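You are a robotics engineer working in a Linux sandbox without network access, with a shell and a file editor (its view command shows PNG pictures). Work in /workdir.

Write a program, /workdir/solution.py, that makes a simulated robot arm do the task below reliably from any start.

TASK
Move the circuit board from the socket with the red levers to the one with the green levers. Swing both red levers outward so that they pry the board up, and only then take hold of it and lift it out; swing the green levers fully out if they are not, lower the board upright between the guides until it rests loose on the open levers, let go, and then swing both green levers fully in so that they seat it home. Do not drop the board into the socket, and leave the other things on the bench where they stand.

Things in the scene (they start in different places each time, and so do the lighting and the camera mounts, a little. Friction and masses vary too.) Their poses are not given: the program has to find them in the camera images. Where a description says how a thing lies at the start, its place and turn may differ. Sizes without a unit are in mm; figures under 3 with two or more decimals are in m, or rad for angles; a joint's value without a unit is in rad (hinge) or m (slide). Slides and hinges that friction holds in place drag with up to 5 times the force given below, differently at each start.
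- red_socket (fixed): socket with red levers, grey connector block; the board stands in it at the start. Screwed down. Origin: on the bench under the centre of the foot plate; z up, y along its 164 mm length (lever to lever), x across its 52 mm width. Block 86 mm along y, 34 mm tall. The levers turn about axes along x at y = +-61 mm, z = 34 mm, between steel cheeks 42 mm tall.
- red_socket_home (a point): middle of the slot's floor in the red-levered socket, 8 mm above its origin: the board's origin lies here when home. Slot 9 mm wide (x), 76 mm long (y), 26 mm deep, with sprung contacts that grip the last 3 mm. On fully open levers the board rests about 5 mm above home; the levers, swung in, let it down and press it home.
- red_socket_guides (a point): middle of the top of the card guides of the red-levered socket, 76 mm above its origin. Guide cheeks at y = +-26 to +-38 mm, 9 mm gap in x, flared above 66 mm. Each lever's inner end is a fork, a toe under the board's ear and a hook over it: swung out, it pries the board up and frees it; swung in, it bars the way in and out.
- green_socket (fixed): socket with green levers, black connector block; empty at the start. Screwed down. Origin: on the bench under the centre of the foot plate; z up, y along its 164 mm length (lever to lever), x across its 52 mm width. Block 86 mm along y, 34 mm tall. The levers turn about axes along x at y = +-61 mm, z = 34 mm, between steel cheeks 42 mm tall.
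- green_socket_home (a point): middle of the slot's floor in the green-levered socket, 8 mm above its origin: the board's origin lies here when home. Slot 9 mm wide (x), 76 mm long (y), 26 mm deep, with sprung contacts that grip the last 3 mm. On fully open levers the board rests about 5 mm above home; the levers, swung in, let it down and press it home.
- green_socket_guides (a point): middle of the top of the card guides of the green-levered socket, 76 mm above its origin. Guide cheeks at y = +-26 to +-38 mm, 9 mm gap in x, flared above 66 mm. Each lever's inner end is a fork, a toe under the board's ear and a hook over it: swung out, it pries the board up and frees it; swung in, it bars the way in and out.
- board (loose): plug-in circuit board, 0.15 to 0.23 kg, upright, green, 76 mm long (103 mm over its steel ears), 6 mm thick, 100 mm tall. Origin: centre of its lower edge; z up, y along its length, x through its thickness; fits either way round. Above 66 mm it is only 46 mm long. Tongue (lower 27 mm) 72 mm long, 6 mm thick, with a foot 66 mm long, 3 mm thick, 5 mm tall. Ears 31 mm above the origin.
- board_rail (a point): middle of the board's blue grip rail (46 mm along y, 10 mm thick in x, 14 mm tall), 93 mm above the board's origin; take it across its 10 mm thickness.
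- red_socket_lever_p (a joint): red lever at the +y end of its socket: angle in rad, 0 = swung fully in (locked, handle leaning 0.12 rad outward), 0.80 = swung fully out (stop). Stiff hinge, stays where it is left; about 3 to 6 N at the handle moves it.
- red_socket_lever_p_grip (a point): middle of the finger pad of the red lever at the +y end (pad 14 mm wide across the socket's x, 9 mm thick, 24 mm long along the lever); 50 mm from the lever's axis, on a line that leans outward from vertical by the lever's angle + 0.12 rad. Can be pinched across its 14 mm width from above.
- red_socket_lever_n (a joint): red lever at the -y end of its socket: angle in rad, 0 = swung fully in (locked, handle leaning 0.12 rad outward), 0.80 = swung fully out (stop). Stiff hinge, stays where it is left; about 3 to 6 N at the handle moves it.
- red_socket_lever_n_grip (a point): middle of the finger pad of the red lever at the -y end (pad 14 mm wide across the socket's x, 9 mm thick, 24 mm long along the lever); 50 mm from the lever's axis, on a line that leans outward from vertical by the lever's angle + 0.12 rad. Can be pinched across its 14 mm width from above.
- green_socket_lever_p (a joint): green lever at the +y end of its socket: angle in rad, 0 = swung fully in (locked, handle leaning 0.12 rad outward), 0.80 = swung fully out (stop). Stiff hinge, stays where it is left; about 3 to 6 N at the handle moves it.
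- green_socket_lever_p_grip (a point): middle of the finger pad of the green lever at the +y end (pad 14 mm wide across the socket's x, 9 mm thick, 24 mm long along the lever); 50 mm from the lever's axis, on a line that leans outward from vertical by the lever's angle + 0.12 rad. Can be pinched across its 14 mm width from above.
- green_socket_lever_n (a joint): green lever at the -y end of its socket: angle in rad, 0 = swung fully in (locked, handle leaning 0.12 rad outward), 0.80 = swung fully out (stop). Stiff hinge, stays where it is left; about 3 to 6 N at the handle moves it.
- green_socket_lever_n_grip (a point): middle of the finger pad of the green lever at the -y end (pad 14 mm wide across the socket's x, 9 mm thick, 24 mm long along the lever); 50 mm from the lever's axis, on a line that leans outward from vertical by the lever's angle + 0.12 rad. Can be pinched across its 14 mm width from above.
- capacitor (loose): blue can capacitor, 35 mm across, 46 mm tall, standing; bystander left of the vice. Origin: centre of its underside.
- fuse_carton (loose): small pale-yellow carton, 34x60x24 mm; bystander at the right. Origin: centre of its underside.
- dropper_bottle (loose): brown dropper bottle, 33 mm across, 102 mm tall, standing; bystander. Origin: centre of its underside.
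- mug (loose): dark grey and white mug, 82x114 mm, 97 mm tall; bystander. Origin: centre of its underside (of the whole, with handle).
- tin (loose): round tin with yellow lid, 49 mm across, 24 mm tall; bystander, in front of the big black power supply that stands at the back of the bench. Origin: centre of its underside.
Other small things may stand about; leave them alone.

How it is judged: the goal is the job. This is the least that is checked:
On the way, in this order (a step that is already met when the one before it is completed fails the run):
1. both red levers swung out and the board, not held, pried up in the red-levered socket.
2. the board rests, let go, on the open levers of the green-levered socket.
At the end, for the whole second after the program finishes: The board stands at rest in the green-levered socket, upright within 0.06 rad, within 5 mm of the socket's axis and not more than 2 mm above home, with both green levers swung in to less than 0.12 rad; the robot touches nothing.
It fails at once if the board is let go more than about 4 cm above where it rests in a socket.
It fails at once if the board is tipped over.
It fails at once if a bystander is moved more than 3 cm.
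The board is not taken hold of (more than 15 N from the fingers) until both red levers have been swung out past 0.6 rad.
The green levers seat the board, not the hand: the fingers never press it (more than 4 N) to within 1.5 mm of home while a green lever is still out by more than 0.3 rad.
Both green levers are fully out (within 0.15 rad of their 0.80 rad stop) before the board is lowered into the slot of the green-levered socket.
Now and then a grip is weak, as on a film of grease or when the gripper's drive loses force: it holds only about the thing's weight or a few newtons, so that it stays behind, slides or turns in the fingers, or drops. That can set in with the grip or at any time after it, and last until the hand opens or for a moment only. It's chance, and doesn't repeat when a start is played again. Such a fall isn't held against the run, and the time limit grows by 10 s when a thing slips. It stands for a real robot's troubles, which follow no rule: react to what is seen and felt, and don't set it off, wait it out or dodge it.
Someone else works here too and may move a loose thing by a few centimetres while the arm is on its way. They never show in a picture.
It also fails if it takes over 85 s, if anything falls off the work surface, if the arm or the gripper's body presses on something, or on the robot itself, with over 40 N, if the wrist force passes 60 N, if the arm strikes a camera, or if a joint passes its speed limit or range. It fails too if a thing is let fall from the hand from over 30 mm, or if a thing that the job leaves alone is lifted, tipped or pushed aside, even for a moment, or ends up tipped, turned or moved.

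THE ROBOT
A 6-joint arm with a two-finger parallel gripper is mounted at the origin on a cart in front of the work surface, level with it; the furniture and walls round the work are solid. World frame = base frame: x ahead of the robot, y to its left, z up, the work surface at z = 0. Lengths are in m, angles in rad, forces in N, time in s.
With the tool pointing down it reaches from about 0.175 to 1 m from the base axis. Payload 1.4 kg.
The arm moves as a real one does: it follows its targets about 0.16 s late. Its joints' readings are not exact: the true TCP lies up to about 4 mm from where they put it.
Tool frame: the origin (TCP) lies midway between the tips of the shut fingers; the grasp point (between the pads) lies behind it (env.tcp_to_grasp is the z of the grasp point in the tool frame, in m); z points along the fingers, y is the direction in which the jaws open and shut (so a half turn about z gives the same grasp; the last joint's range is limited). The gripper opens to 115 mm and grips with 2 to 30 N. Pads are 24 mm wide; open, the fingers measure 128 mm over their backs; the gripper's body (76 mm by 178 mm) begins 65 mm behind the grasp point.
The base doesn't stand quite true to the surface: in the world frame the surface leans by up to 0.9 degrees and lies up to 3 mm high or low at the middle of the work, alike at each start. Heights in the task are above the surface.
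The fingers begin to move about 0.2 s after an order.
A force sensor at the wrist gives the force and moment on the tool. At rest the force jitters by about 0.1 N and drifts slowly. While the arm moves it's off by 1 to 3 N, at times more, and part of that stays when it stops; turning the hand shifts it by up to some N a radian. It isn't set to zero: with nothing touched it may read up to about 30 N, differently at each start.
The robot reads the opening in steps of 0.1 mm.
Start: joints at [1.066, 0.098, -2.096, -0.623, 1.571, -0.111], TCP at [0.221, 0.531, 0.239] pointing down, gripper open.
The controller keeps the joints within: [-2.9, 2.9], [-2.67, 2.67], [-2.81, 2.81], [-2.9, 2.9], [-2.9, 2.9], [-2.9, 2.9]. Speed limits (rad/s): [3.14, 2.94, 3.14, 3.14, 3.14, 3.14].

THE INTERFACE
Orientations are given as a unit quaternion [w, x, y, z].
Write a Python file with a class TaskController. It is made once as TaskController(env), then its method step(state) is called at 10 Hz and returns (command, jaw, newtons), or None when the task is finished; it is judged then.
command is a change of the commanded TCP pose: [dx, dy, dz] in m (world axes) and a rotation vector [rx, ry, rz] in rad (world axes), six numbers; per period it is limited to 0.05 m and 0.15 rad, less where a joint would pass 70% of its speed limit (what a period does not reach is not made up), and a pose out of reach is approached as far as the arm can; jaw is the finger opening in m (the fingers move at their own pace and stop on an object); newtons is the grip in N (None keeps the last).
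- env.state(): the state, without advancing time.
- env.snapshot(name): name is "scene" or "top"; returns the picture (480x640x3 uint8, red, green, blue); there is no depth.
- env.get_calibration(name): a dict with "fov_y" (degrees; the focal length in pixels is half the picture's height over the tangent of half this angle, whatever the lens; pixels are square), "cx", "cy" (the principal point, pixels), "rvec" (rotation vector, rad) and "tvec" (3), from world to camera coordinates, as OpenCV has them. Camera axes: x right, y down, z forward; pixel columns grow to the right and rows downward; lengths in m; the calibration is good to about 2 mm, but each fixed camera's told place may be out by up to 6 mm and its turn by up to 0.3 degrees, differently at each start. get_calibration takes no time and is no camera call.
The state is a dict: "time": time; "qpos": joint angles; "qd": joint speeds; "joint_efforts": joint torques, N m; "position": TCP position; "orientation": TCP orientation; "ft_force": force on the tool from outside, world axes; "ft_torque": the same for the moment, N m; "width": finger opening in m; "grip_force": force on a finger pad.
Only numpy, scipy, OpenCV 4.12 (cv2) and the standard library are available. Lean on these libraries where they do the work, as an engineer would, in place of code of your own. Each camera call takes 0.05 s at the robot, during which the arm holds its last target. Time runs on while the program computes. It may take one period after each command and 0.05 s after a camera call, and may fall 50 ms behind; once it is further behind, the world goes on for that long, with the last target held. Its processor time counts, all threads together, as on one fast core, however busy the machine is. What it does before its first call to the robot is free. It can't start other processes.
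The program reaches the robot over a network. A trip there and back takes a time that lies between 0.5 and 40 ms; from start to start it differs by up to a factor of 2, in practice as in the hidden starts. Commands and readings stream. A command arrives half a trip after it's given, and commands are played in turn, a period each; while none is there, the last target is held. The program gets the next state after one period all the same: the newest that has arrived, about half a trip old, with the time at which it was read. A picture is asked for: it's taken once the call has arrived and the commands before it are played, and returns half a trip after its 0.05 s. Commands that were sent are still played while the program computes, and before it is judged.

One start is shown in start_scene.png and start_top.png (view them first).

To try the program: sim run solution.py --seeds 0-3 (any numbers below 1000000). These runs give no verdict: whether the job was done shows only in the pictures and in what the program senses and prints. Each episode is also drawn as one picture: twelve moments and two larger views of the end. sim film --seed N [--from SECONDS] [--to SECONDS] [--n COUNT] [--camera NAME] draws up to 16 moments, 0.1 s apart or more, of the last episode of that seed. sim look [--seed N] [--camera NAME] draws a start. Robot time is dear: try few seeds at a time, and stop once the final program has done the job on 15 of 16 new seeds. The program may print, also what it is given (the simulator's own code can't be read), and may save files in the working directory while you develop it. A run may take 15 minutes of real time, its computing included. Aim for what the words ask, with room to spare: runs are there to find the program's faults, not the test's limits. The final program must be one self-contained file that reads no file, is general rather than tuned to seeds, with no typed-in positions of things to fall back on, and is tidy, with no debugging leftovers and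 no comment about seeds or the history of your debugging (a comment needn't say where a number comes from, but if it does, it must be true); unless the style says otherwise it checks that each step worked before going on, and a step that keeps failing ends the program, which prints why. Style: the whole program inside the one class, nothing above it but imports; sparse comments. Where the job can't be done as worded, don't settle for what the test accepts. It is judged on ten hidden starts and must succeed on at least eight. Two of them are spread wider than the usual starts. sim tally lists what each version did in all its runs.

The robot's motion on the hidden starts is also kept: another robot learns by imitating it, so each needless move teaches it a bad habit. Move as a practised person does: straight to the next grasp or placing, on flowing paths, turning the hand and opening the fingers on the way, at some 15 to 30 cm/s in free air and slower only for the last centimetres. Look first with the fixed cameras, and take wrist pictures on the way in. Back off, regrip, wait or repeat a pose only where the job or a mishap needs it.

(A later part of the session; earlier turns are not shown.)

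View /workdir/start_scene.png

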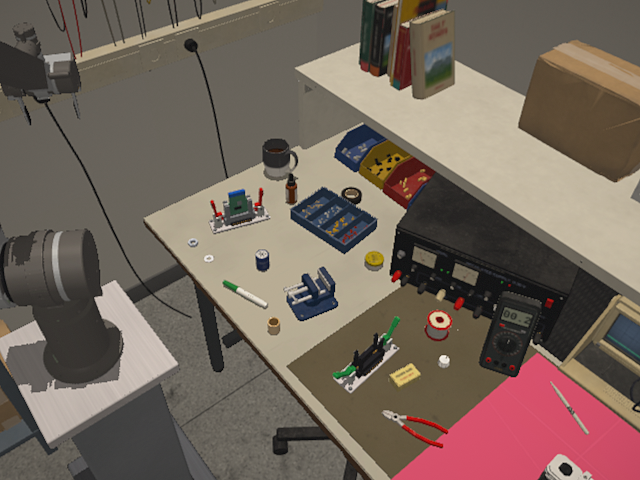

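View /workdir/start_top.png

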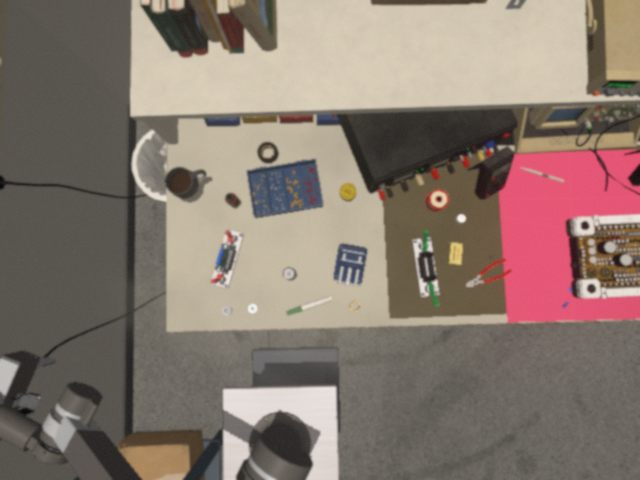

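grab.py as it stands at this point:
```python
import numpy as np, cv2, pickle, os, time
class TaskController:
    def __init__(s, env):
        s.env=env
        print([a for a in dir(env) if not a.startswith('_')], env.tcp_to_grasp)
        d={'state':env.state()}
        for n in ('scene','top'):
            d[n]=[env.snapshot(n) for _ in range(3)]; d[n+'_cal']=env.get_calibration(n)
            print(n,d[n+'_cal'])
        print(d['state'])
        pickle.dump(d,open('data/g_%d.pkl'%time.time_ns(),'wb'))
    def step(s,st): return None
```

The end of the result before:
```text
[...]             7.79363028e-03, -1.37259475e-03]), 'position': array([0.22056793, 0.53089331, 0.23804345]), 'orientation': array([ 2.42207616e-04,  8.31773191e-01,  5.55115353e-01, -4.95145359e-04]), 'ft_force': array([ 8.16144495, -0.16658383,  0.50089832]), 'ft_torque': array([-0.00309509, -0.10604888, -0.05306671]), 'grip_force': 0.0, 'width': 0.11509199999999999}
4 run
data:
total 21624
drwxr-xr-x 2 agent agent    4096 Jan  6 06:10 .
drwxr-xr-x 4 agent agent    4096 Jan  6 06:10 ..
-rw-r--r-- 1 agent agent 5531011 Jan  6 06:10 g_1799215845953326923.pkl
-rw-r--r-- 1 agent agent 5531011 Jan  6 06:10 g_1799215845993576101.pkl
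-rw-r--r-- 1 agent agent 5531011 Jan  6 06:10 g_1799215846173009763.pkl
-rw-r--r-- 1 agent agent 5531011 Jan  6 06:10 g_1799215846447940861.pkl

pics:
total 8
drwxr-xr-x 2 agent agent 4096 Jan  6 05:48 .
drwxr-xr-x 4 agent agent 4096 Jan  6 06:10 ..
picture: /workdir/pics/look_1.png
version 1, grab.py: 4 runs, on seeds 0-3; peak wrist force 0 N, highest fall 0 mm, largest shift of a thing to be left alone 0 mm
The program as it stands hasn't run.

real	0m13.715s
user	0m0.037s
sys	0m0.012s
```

```bash
cd /workdir; cat > v.py <<'E'
import pickle,glob,cv2,numpy as np
fs=sorted(glob.glob('data/g_*.pkl'))
def proj(c,P):
    R=cv2.Rodrigues(c['rvec'])[0];p=np.atleast_2d(P)@R.T+c['tvec'];f=240/np.tan(np.radians(c['fov_y'])/2)
    return p[:,:2]/p[:,2:]*f+[c['cx'],c['cy']]
rows=[]
for f in fs:
    d=pickle.load(open(f,'rb'));row=[]
    for n in('scene','top'):
        c=d[n+'_cal'];R=cv2.Rodrigues(c['rvec'])[0];print(n,-R.T@c['tvec'], np.std(d[n][0].astype(float)-d[n][1]))
        for uv in {'scene':[(240,210),(370,360)],'top':[(228,258),(428,268)]}[n]:
            im=d[n][0][uv[1]-60:uv[1]+60,uv[0]-60:uv[0]+60]
            row.append(cv2.resize(im,None,fx=4,fy=4,interpolation=cv2.INTER_NEAREST))
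    rows.append(np.hstack(row))
cv2.imwrite('pics/a.png',np.vstack(rows)[...,::-1])
E
python3 v.py
```

View /workdir/pics/a.png

View /workdir/pics/look_1.png

```text
scene [-0.08608651 -0.91313926  1.11317881] 0.8468294427635195
top [ 0.44526442 -0.14282158  1.4124835 ] 1.892401582670786
scene [-0.07471267 -0.90605176  1.10314845] 0.8527244903553675
top [ 0.44395553 -0.13468561  1.38874764] 1.8926225864949995
scene [-0.09085851 -0.92441466  1.10019095] 0.7688505689194379
top [ 0.44413866 -0.12403031  1.39331644] 1.8737617113287497
scene [-0.09560042 -0.92478145  1.10873829] 0.8314731455564974
top [ 0.42996907 -0.14243457  1.41743264] 1.9129714910297553
```

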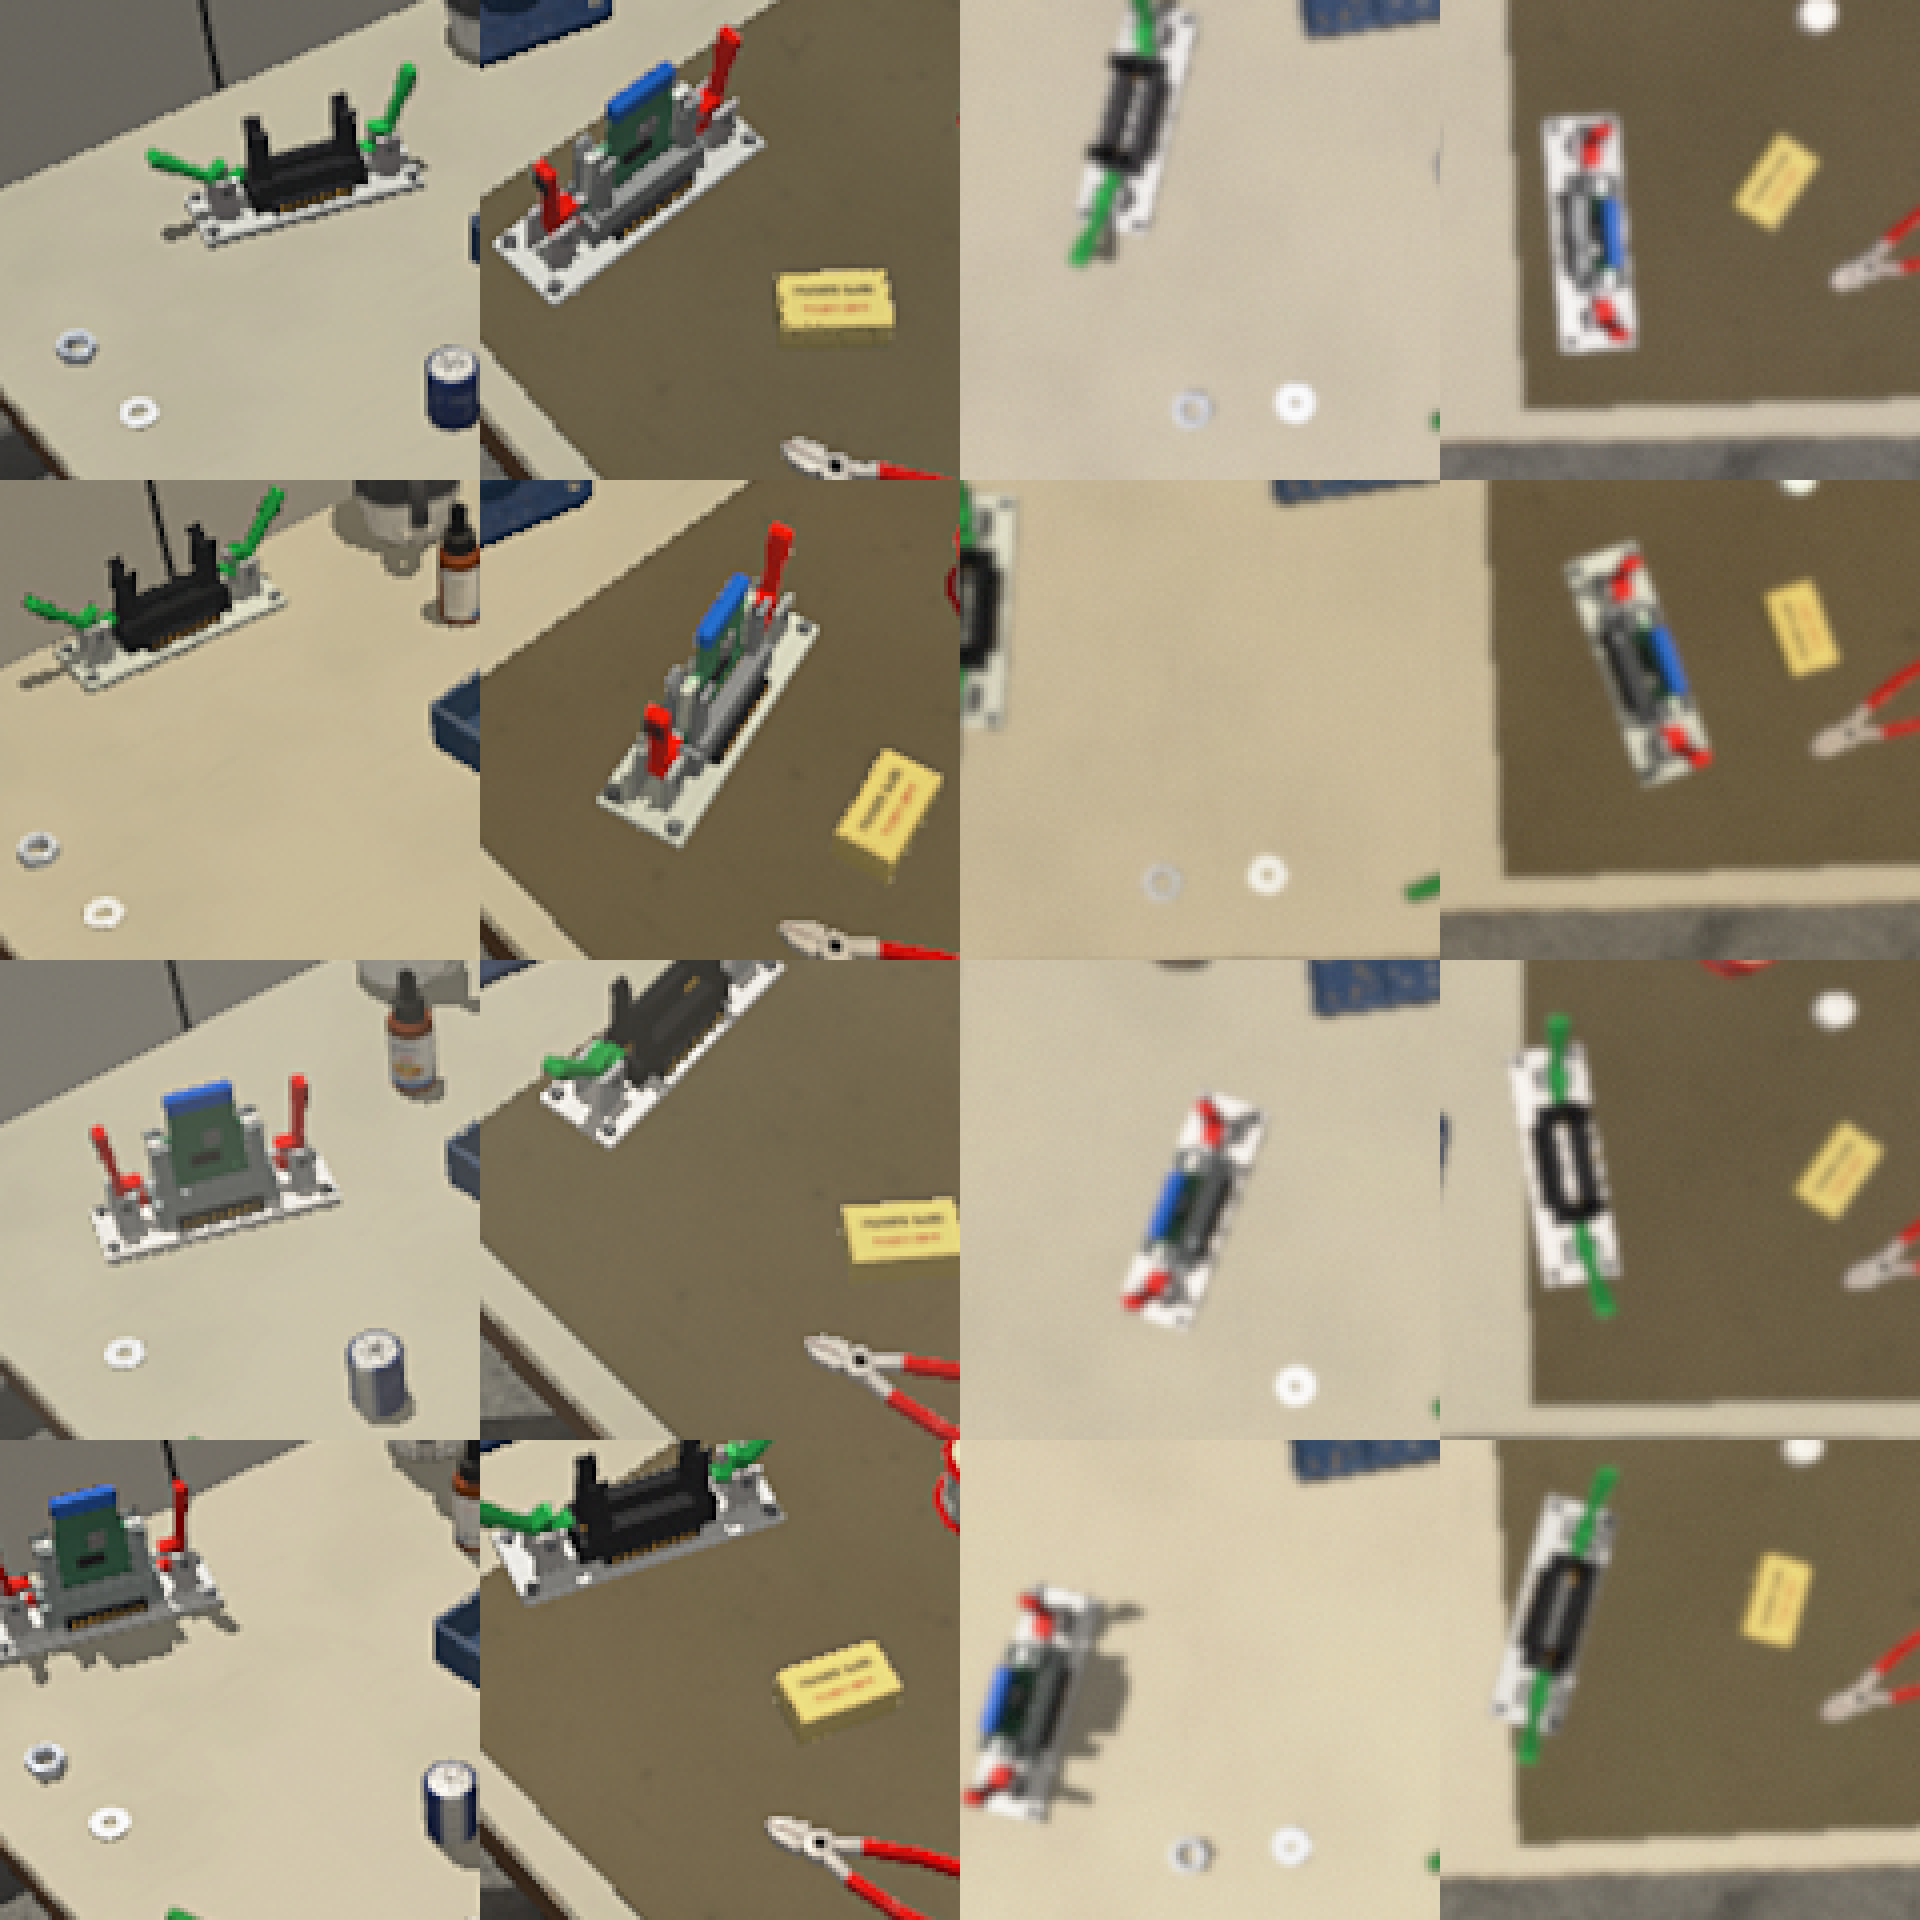

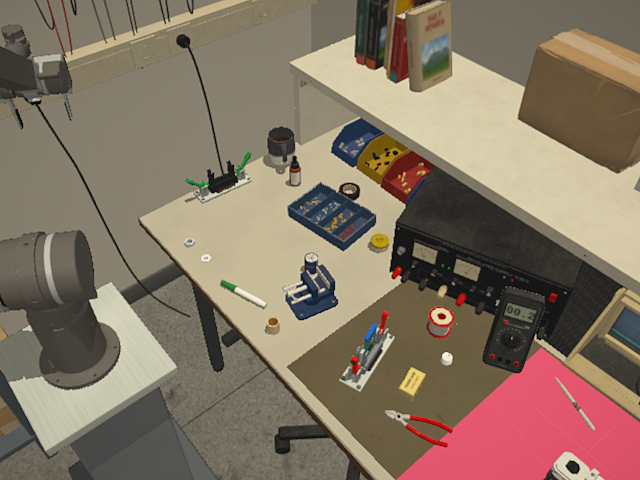

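```bash
cd /workdir; cat > grab.py <<'E'
import pickle, time
class TaskController:
    def __init__(s, env):
        d={}
        for n in ('scene','top'):
            d[n]=[env.snapshot(n)]; d[n+'_cal']=env.get_calibration(n)
        f='data/g_%d.pkl'%time.time_ns(); print(f)
        pickle.dump(d,open(f,'wb'))
    def step(s,st): return None
E
sim run grab.py --seeds 4-27 > o.txt; python3 - <<'E'
import re,os,glob,pickle,cv2,numpy as np
t=open('o.txt').read()
for s,f in zip(re.findall(r'seed (\d+):',t),re.findall(r'data/g_\d+.pkl',t)): os.rename(f,'data/s%03d.pkl'%int(s))
for i,f in enumerate(sorted(glob.glob('data/g_*'))): os.rename(f,'data/s%03d.pkl'%i)
ims=[pickle.load(open(f,'rb'))['top'][0][140:340,150:530] for f in sorted(glob.glob('data/s*'))]
cv2.imwrite('pics/a.png',np.vstack([np.hstack(ims[i:i+4]) for i in range(0,28,4)])[...,::-1])
E
sim film --seed 4 --n 1 --camera foo
```

View /workdir/pics/a.png

```text
refused: cameras: scene, top
```

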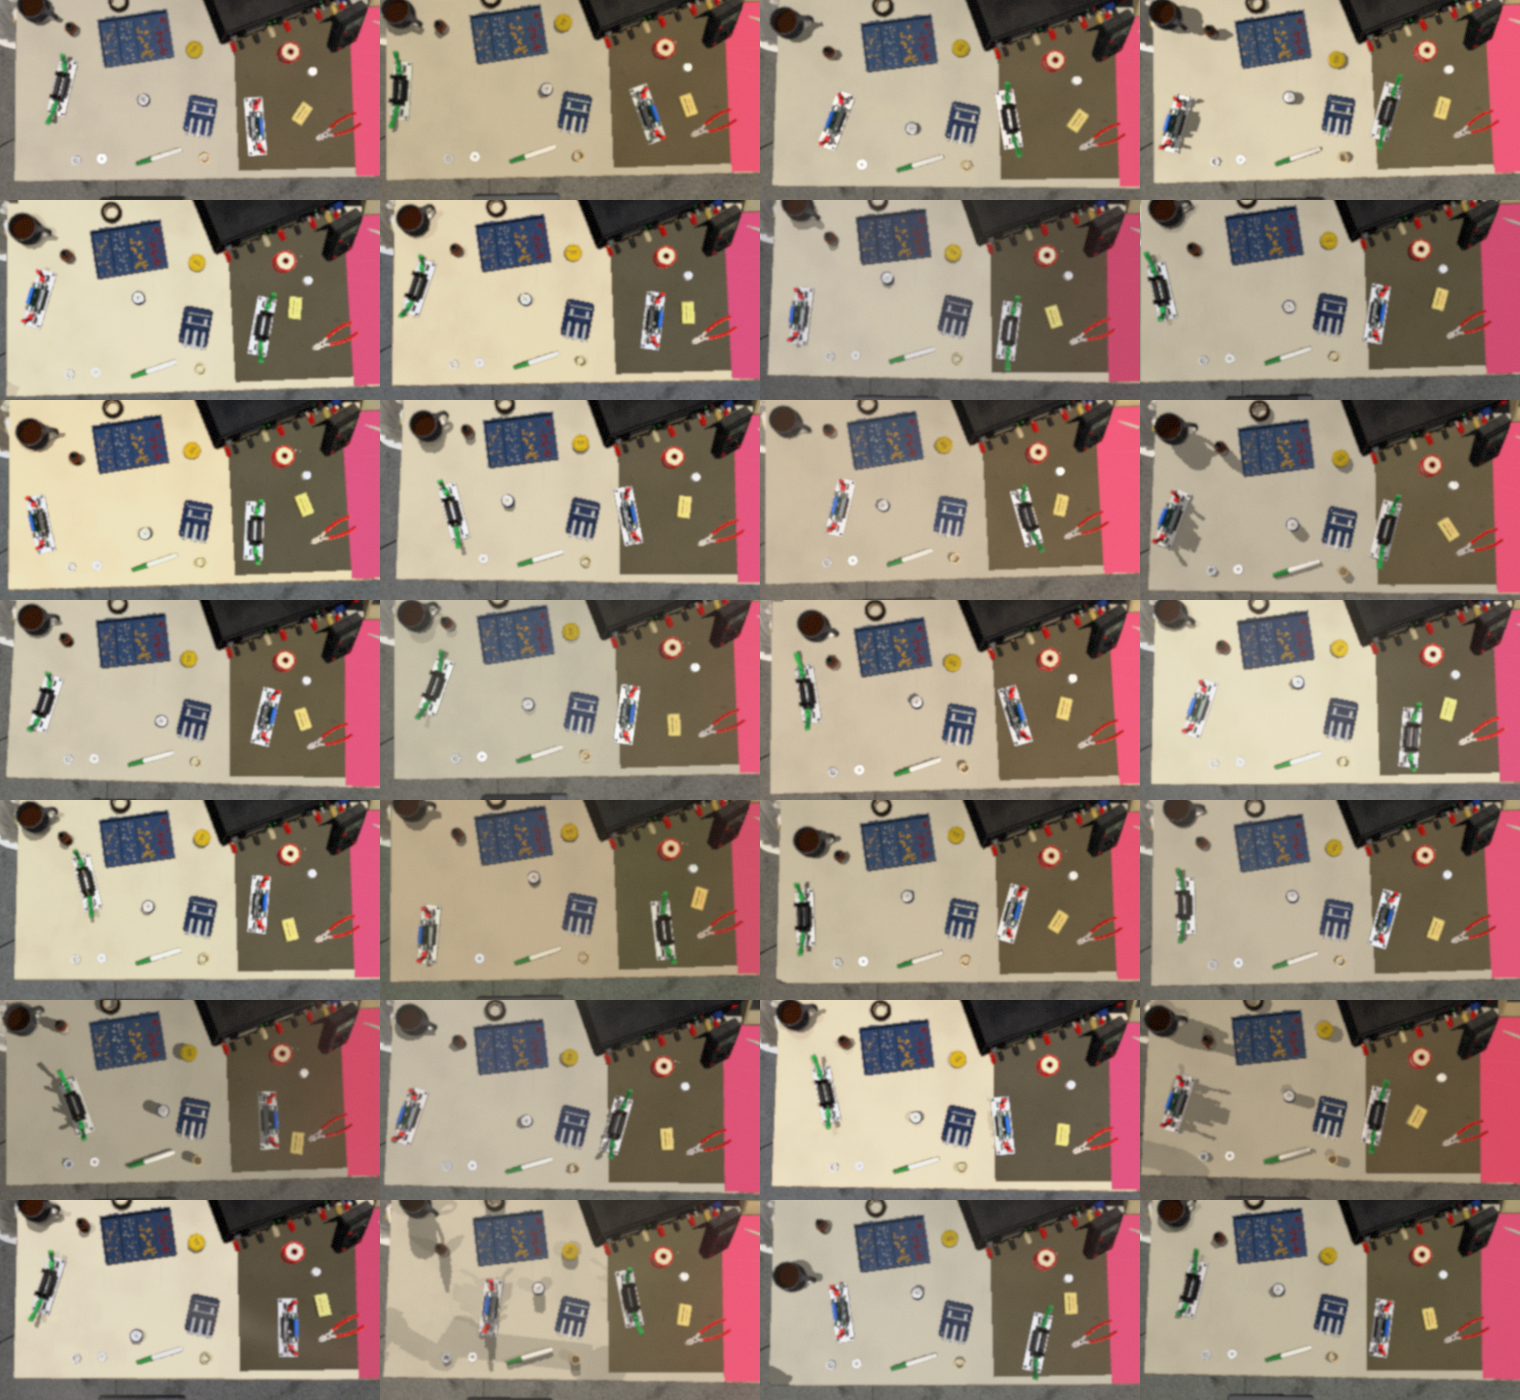

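```bash
cd /workdir; cat > p0.py <<'E'
import pickle,glob,cv2,numpy as np,time
from scipy.ndimage import map_coordinates
from scipy.spatial.distance import pdist,squareform
def proj(c,P):
    R=cv2.Rodrigues(c['rvec'])[0];p=P@R.T+c['tvec'];f=240/np.tan(np.radians(c['fov_y'])/2)
    return p[...,:2]/p[...,2:]*f+[c['cx'],c['cy']]
def tint(im,k):
    im=im.astype(np.float32);o=np.delete(im,k,2).max(2)
    return np.clip((im[...,k]-o)/(im[...,k]+30),0,1)
def samp(m,uv): return map_coordinates(m,[uv[...,1],uv[...,0]],order=1)
def coarse(d,k):
    M={n:np.clip((tint(d[n][0],k)-.08)/.15,0,1) for n in('scene','top')}
    g=np.stack(np.meshgrid(np.arange(.15,.85,.004),np.arange(-.7,.6,.004),[.048],indexing='ij'),-1).reshape(-1,3)
    for n in M: g=g[samp(cv2.dilate(M[n],np.ones((5,5))),proj(d[n+'_cal'],g))>.5]
    i,j=np.nonzero(np.triu(abs(squareform(pdist(g))-.126)<.003))
    c=(g[i]+g[j])/2*[1,1,0];u=g[i]-g[j];u/=np.linalg.norm(u,axis=1)[:,None]
    A=np.linspace(0,.8,5) if k else np.array([0.]);r=np.array([.012,.026,.04,.054])
    sc=1
    P=c[:,None,None,None]+(np.array([1,-1])[:,None,None]*(.061+np.sin(A+.12)[:,None]*r))[...,None]*u[:,None,None,None]+(.034+np.cos(A+.12)[:,None]*r)[...,None]*[0,0,1]
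    for n in M:
        m=np.maximum(cv2.GaussianBlur(M[n],(0,0),2)-cv2.GaussianBlur(M[n],(0,0),8),0)
        sc=sc*samp(m,proj(d[n+'_cal'],P)).mean(-1)
    s=sc.max(2).prod(1)**.25;b=s.argmax()
    far=np.linalg.norm(c-c[b],axis=1)>.03
    return c[b],u[b],A[sc[b].argmax(1)],s[b],s[far].max() if far.any() else 0,len(i)
if __name__=='__main__':
  T={0:[],1:[]}
  for f in sorted(glob.glob('data/s*')):
    d=pickle.load(open(f,'rb'))
    for k in(0,1):
        t=time.time();c,u,a,s,s2,n=coarse(d,k);print(f,k,c[:2].round(3),u[:2].round(2),a,round(s,2),round(s2,2),n,round(time.time()-t,2))
        x,y=proj(d['scene_cal'],c+[0,0,.05]).astype(int)
        T[k].append(cv2.resize(d['scene'][0][y-40:y+40,x-45:x+45],None,fx=5,fy=5,interpolation=0))
  for k in T: cv2.imwrite('pics/a%d.png'%k,np.vstack([np.hstack(T[k][i:i+4]) for i in range(12,28,4)])[...,::-1])
E
python3 p0.py
```

View /workdir/pics/a0.png

View /workdir/pics/a1.png

```text
data/s000.pkl 0 [ 0.454 -0.37 ] [-1.   -0.09] [0. 0.] 0.57 0.31 32203 0.26
data/s000.pkl 1 [0.574 0.18 ] [-0.97  0.26] [0.8 0.2] 0.48 0 778 0.06
data/s001.pkl 0 [ 0.478 -0.416] [-0.95 -0.32] [0. 0.] 0.43 0.31 35550 0.21
data/s001.pkl 1 [0.562 0.282] [-1.    0.03] [0.6 0.6] 0.46 0.2 828 0.05
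data/s002.pkl 0 [0.496 0.15 ] [-0.93  0.35] [0. 0.] 0.5 0.35 39872 0.25
data/s002.pkl 1 [ 0.508 -0.338] [-0.99 -0.16] [0.8 0.2] 0.53 0.41 452 0.04
data/s003.pkl 0 [0.476 0.258] [-0.93  0.35] [0. 0.] 0.43 0.31 42320 0.17
data/s003.pkl 1 [ 0.498 -0.346] [-0.96  0.29] [0.8 0.4] 0.51 0.37 505 0.04
data/s004.pkl 0 [0.574 0.23 ] [-0.96  0.29] [0. 0.] 0.48 0.25 36891 0.15
data/s004.pkl 1 [ 0.492 -0.398] [-0.98  0.22] [0.8 0. ] 0.52 0.48 357 0.05
data/s005.pkl 0 [ 0.484 -0.426] [-0.99  0.16] [0. 0.] 0.57 0.32 32781 0.24
data/s005.pkl 1 [0.586 0.244] [-0.95  0.32] [0.4 0.2] 0.44 0 716 0.05
data/s006.pkl 0 [0.48  0.228] [-1.    0.06] [0. 0.] 0.49 0.33 42156 0.25
data/s006.pkl 1 [ 0.446 -0.364] [-0.99  0.12] [0.6 0.4] 0.53 0 545 0.06
data/s007.pkl 0 [ 0.484 -0.342] [-0.99  0.16] [0. 0.] 0.53 0.49 33392 0.18
data/s007.pkl 1 [0.558 0.258] [-0.97 -0.23] [0.2 0.6] 0.49 0 584 0.05
data/s008.pkl 0 [0.496 0.228] [-0.97 -0.25] [0. 0.] 0.52 0.28 42741 0.27
data/s008.pkl 1 [ 0.464 -0.378] [-1.   0.1] [0.4 0. ] 0.52 0 435 0.06
data/s009.pkl 0 [ 0.5   -0.334] [-0.98 -0.22] [0. 0.] 0.5 0.49 39171 0.2
data/s009.pkl 1 [0.502 0.16 ] [-0.97 -0.26] [0.6 0. ] 0.42 0 425 0.04
data/s010.pkl 0 [0.526 0.106] [-0.97  0.23] [0. 0.] 0.53 0.31 44306 0.17
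data/s010.pkl 1 [ 0.494 -0.422] [-0.97 -0.23] [0.8 0. ] 0.51 0.43 389 0.04
data/s011.pkl 0 [0.502 0.256] [-0.95  0.32] [0. 0.] 0.49 0.24 32455 0.14
data/s011.pkl 1 [ 0.476 -0.34 ] [-0.97  0.25] [0.8 0.4] 0.52 0 375 0.04
data/s012.pkl 0 [ 0.508 -0.416] [-0.97  0.25] [0. 0.] 0.52 0.27 32244 0.15
data/s012.pkl 1 [0.536 0.216] [-0.97  0.25] [0.4 0. ] 0.39 0.07 607 0.04
data/s013.pkl 0 [ 0.484 -0.336] [-0.98  0.19] [0. 0.] 0.55 0.49 37131 0.15
data/s013.pkl 1 [0.576 0.202] [-0.93  0.35] [0.6 0.4] 0.48 0 690 0.04
data/s014.pkl 0 [ 0.51 -0.36] [-0.97 -0.26] [0. 0.] 0.55 0.43 44569 0.17
data/s014.pkl 1 [0.596 0.222] [-0.99 -0.16] [0.8 0.4] 0.48 0.39 772 0.04
data/s015.pkl 0 [0.524 0.184] [-0.97  0.25] [0. 0.] 0.45 0.29 34917 0.14
data/s015.pkl 1 [ 0.43 -0.4 ] [-0.99  0.12] [0.2 0.6] 0.46 0 332 0.04
data/s016.pkl 0 [ 0.52  -0.382] [-1.   0.1] [0. 0.] 0.56 0.5 43246 0.16
data/s016.pkl 1 [0.594 0.112] [-0.97 -0.26] [0.6 0. ] 0.44 0 573 0.05
data/s017.pkl 0 [0.438 0.212] [-1.    0.06] [0. 0.] 0.52 0.26 50330 0.27
data/s017.pkl 1 [ 0.444 -0.436] [-1.   -0.06] [0.4 0.4] 0.53 0 475 0.06
data/s018.pkl 0 [ 0.51  -0.352] [-0.95  0.32] [0. 0.] 0.51 0.39 41127 0.27
data/s018.pkl 1 [0.508 0.244] [-1.   -0.06] [0.8 0.2] 0.45 0.34 732 0.06
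data/s019.pkl 0 [ 0.61 -0.33] [-0.91 -0.42] [0. 0.] 0.39 0.39 31956 0.16
data/s019.pkl 1 [0.532 0.228] [-1.  0.] [0.8 0.4] 0.41 0 559 0.04
data/s020.pkl 0 [ 0.474 -0.434] [-1.   -0.03] [0. 0.] 0.57 0.33 41591 0.17
data/s020.pkl 1 [0.534 0.118] [-0.94 -0.34] [0.6 0.4] 0.51 0 709 0.04
data/s021.pkl 0 [0.51 0.26] [-0.95  0.32] [0. 0.] 0.47 0.27 39551 0.16
data/s021.pkl 1 [ 0.506 -0.332] [-0.97  0.26] [0.6 0.4] 0.49 0.27 421 0.04
data/s022.pkl 0 [ 0.486 -0.336] [-0.99 -0.12] [0. 0.] 0.55 0.49 41093 0.18
data/s022.pkl 1 [0.57 0.17] [-0.97 -0.23] [0.6 0.6] 0.46 0 576 0.05
data/s023.pkl 0 [0.518 0.224] [-0.97  0.26] [0. 0.] 0.48 0.34 42059 0.2
data/s023.pkl 1 [ 0.5   -0.344] [-0.98  0.19] [0.8 0.2] 0.51 0.43 552 0.05
data/s024.pkl 0 [ 0.45  -0.448] [-1.  0.] [0. 0.] 0.51 0.35 34054 0.14
data/s024.pkl 1 [0.57  0.232] [-0.97  0.26] [0.8 0.4] 0.38 0 408 0.04
data/s025.pkl 0 [0.51 0.02] [-1.    0.06] [0. 0.] 0.55 0.19 26982 0.12
data/s025.pkl 1 [ 0.548 -0.376] [-0.98 -0.19] [0.8 0. ] 0.48 0.38 263 0.04
data/s026.pkl 0 [0.508 0.122] [-0.99 -0.16] [0. 0.] 0.55 0.31 47190 0.18
data/s026.pkl 1 [ 0.414 -0.434] [-0.97  0.23] [0.4 0.8] 0.52 0 343 0.04
data/s027.pkl 0 [ 0.452 -0.358] [-1.   0.1] [0. 0.] 0.56 0.31 37738 0.16
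data/s027.pkl 1 [0.56  0.188] [-0.98  0.19] [0.2 0.6] 0.43 0 576 0.04
```

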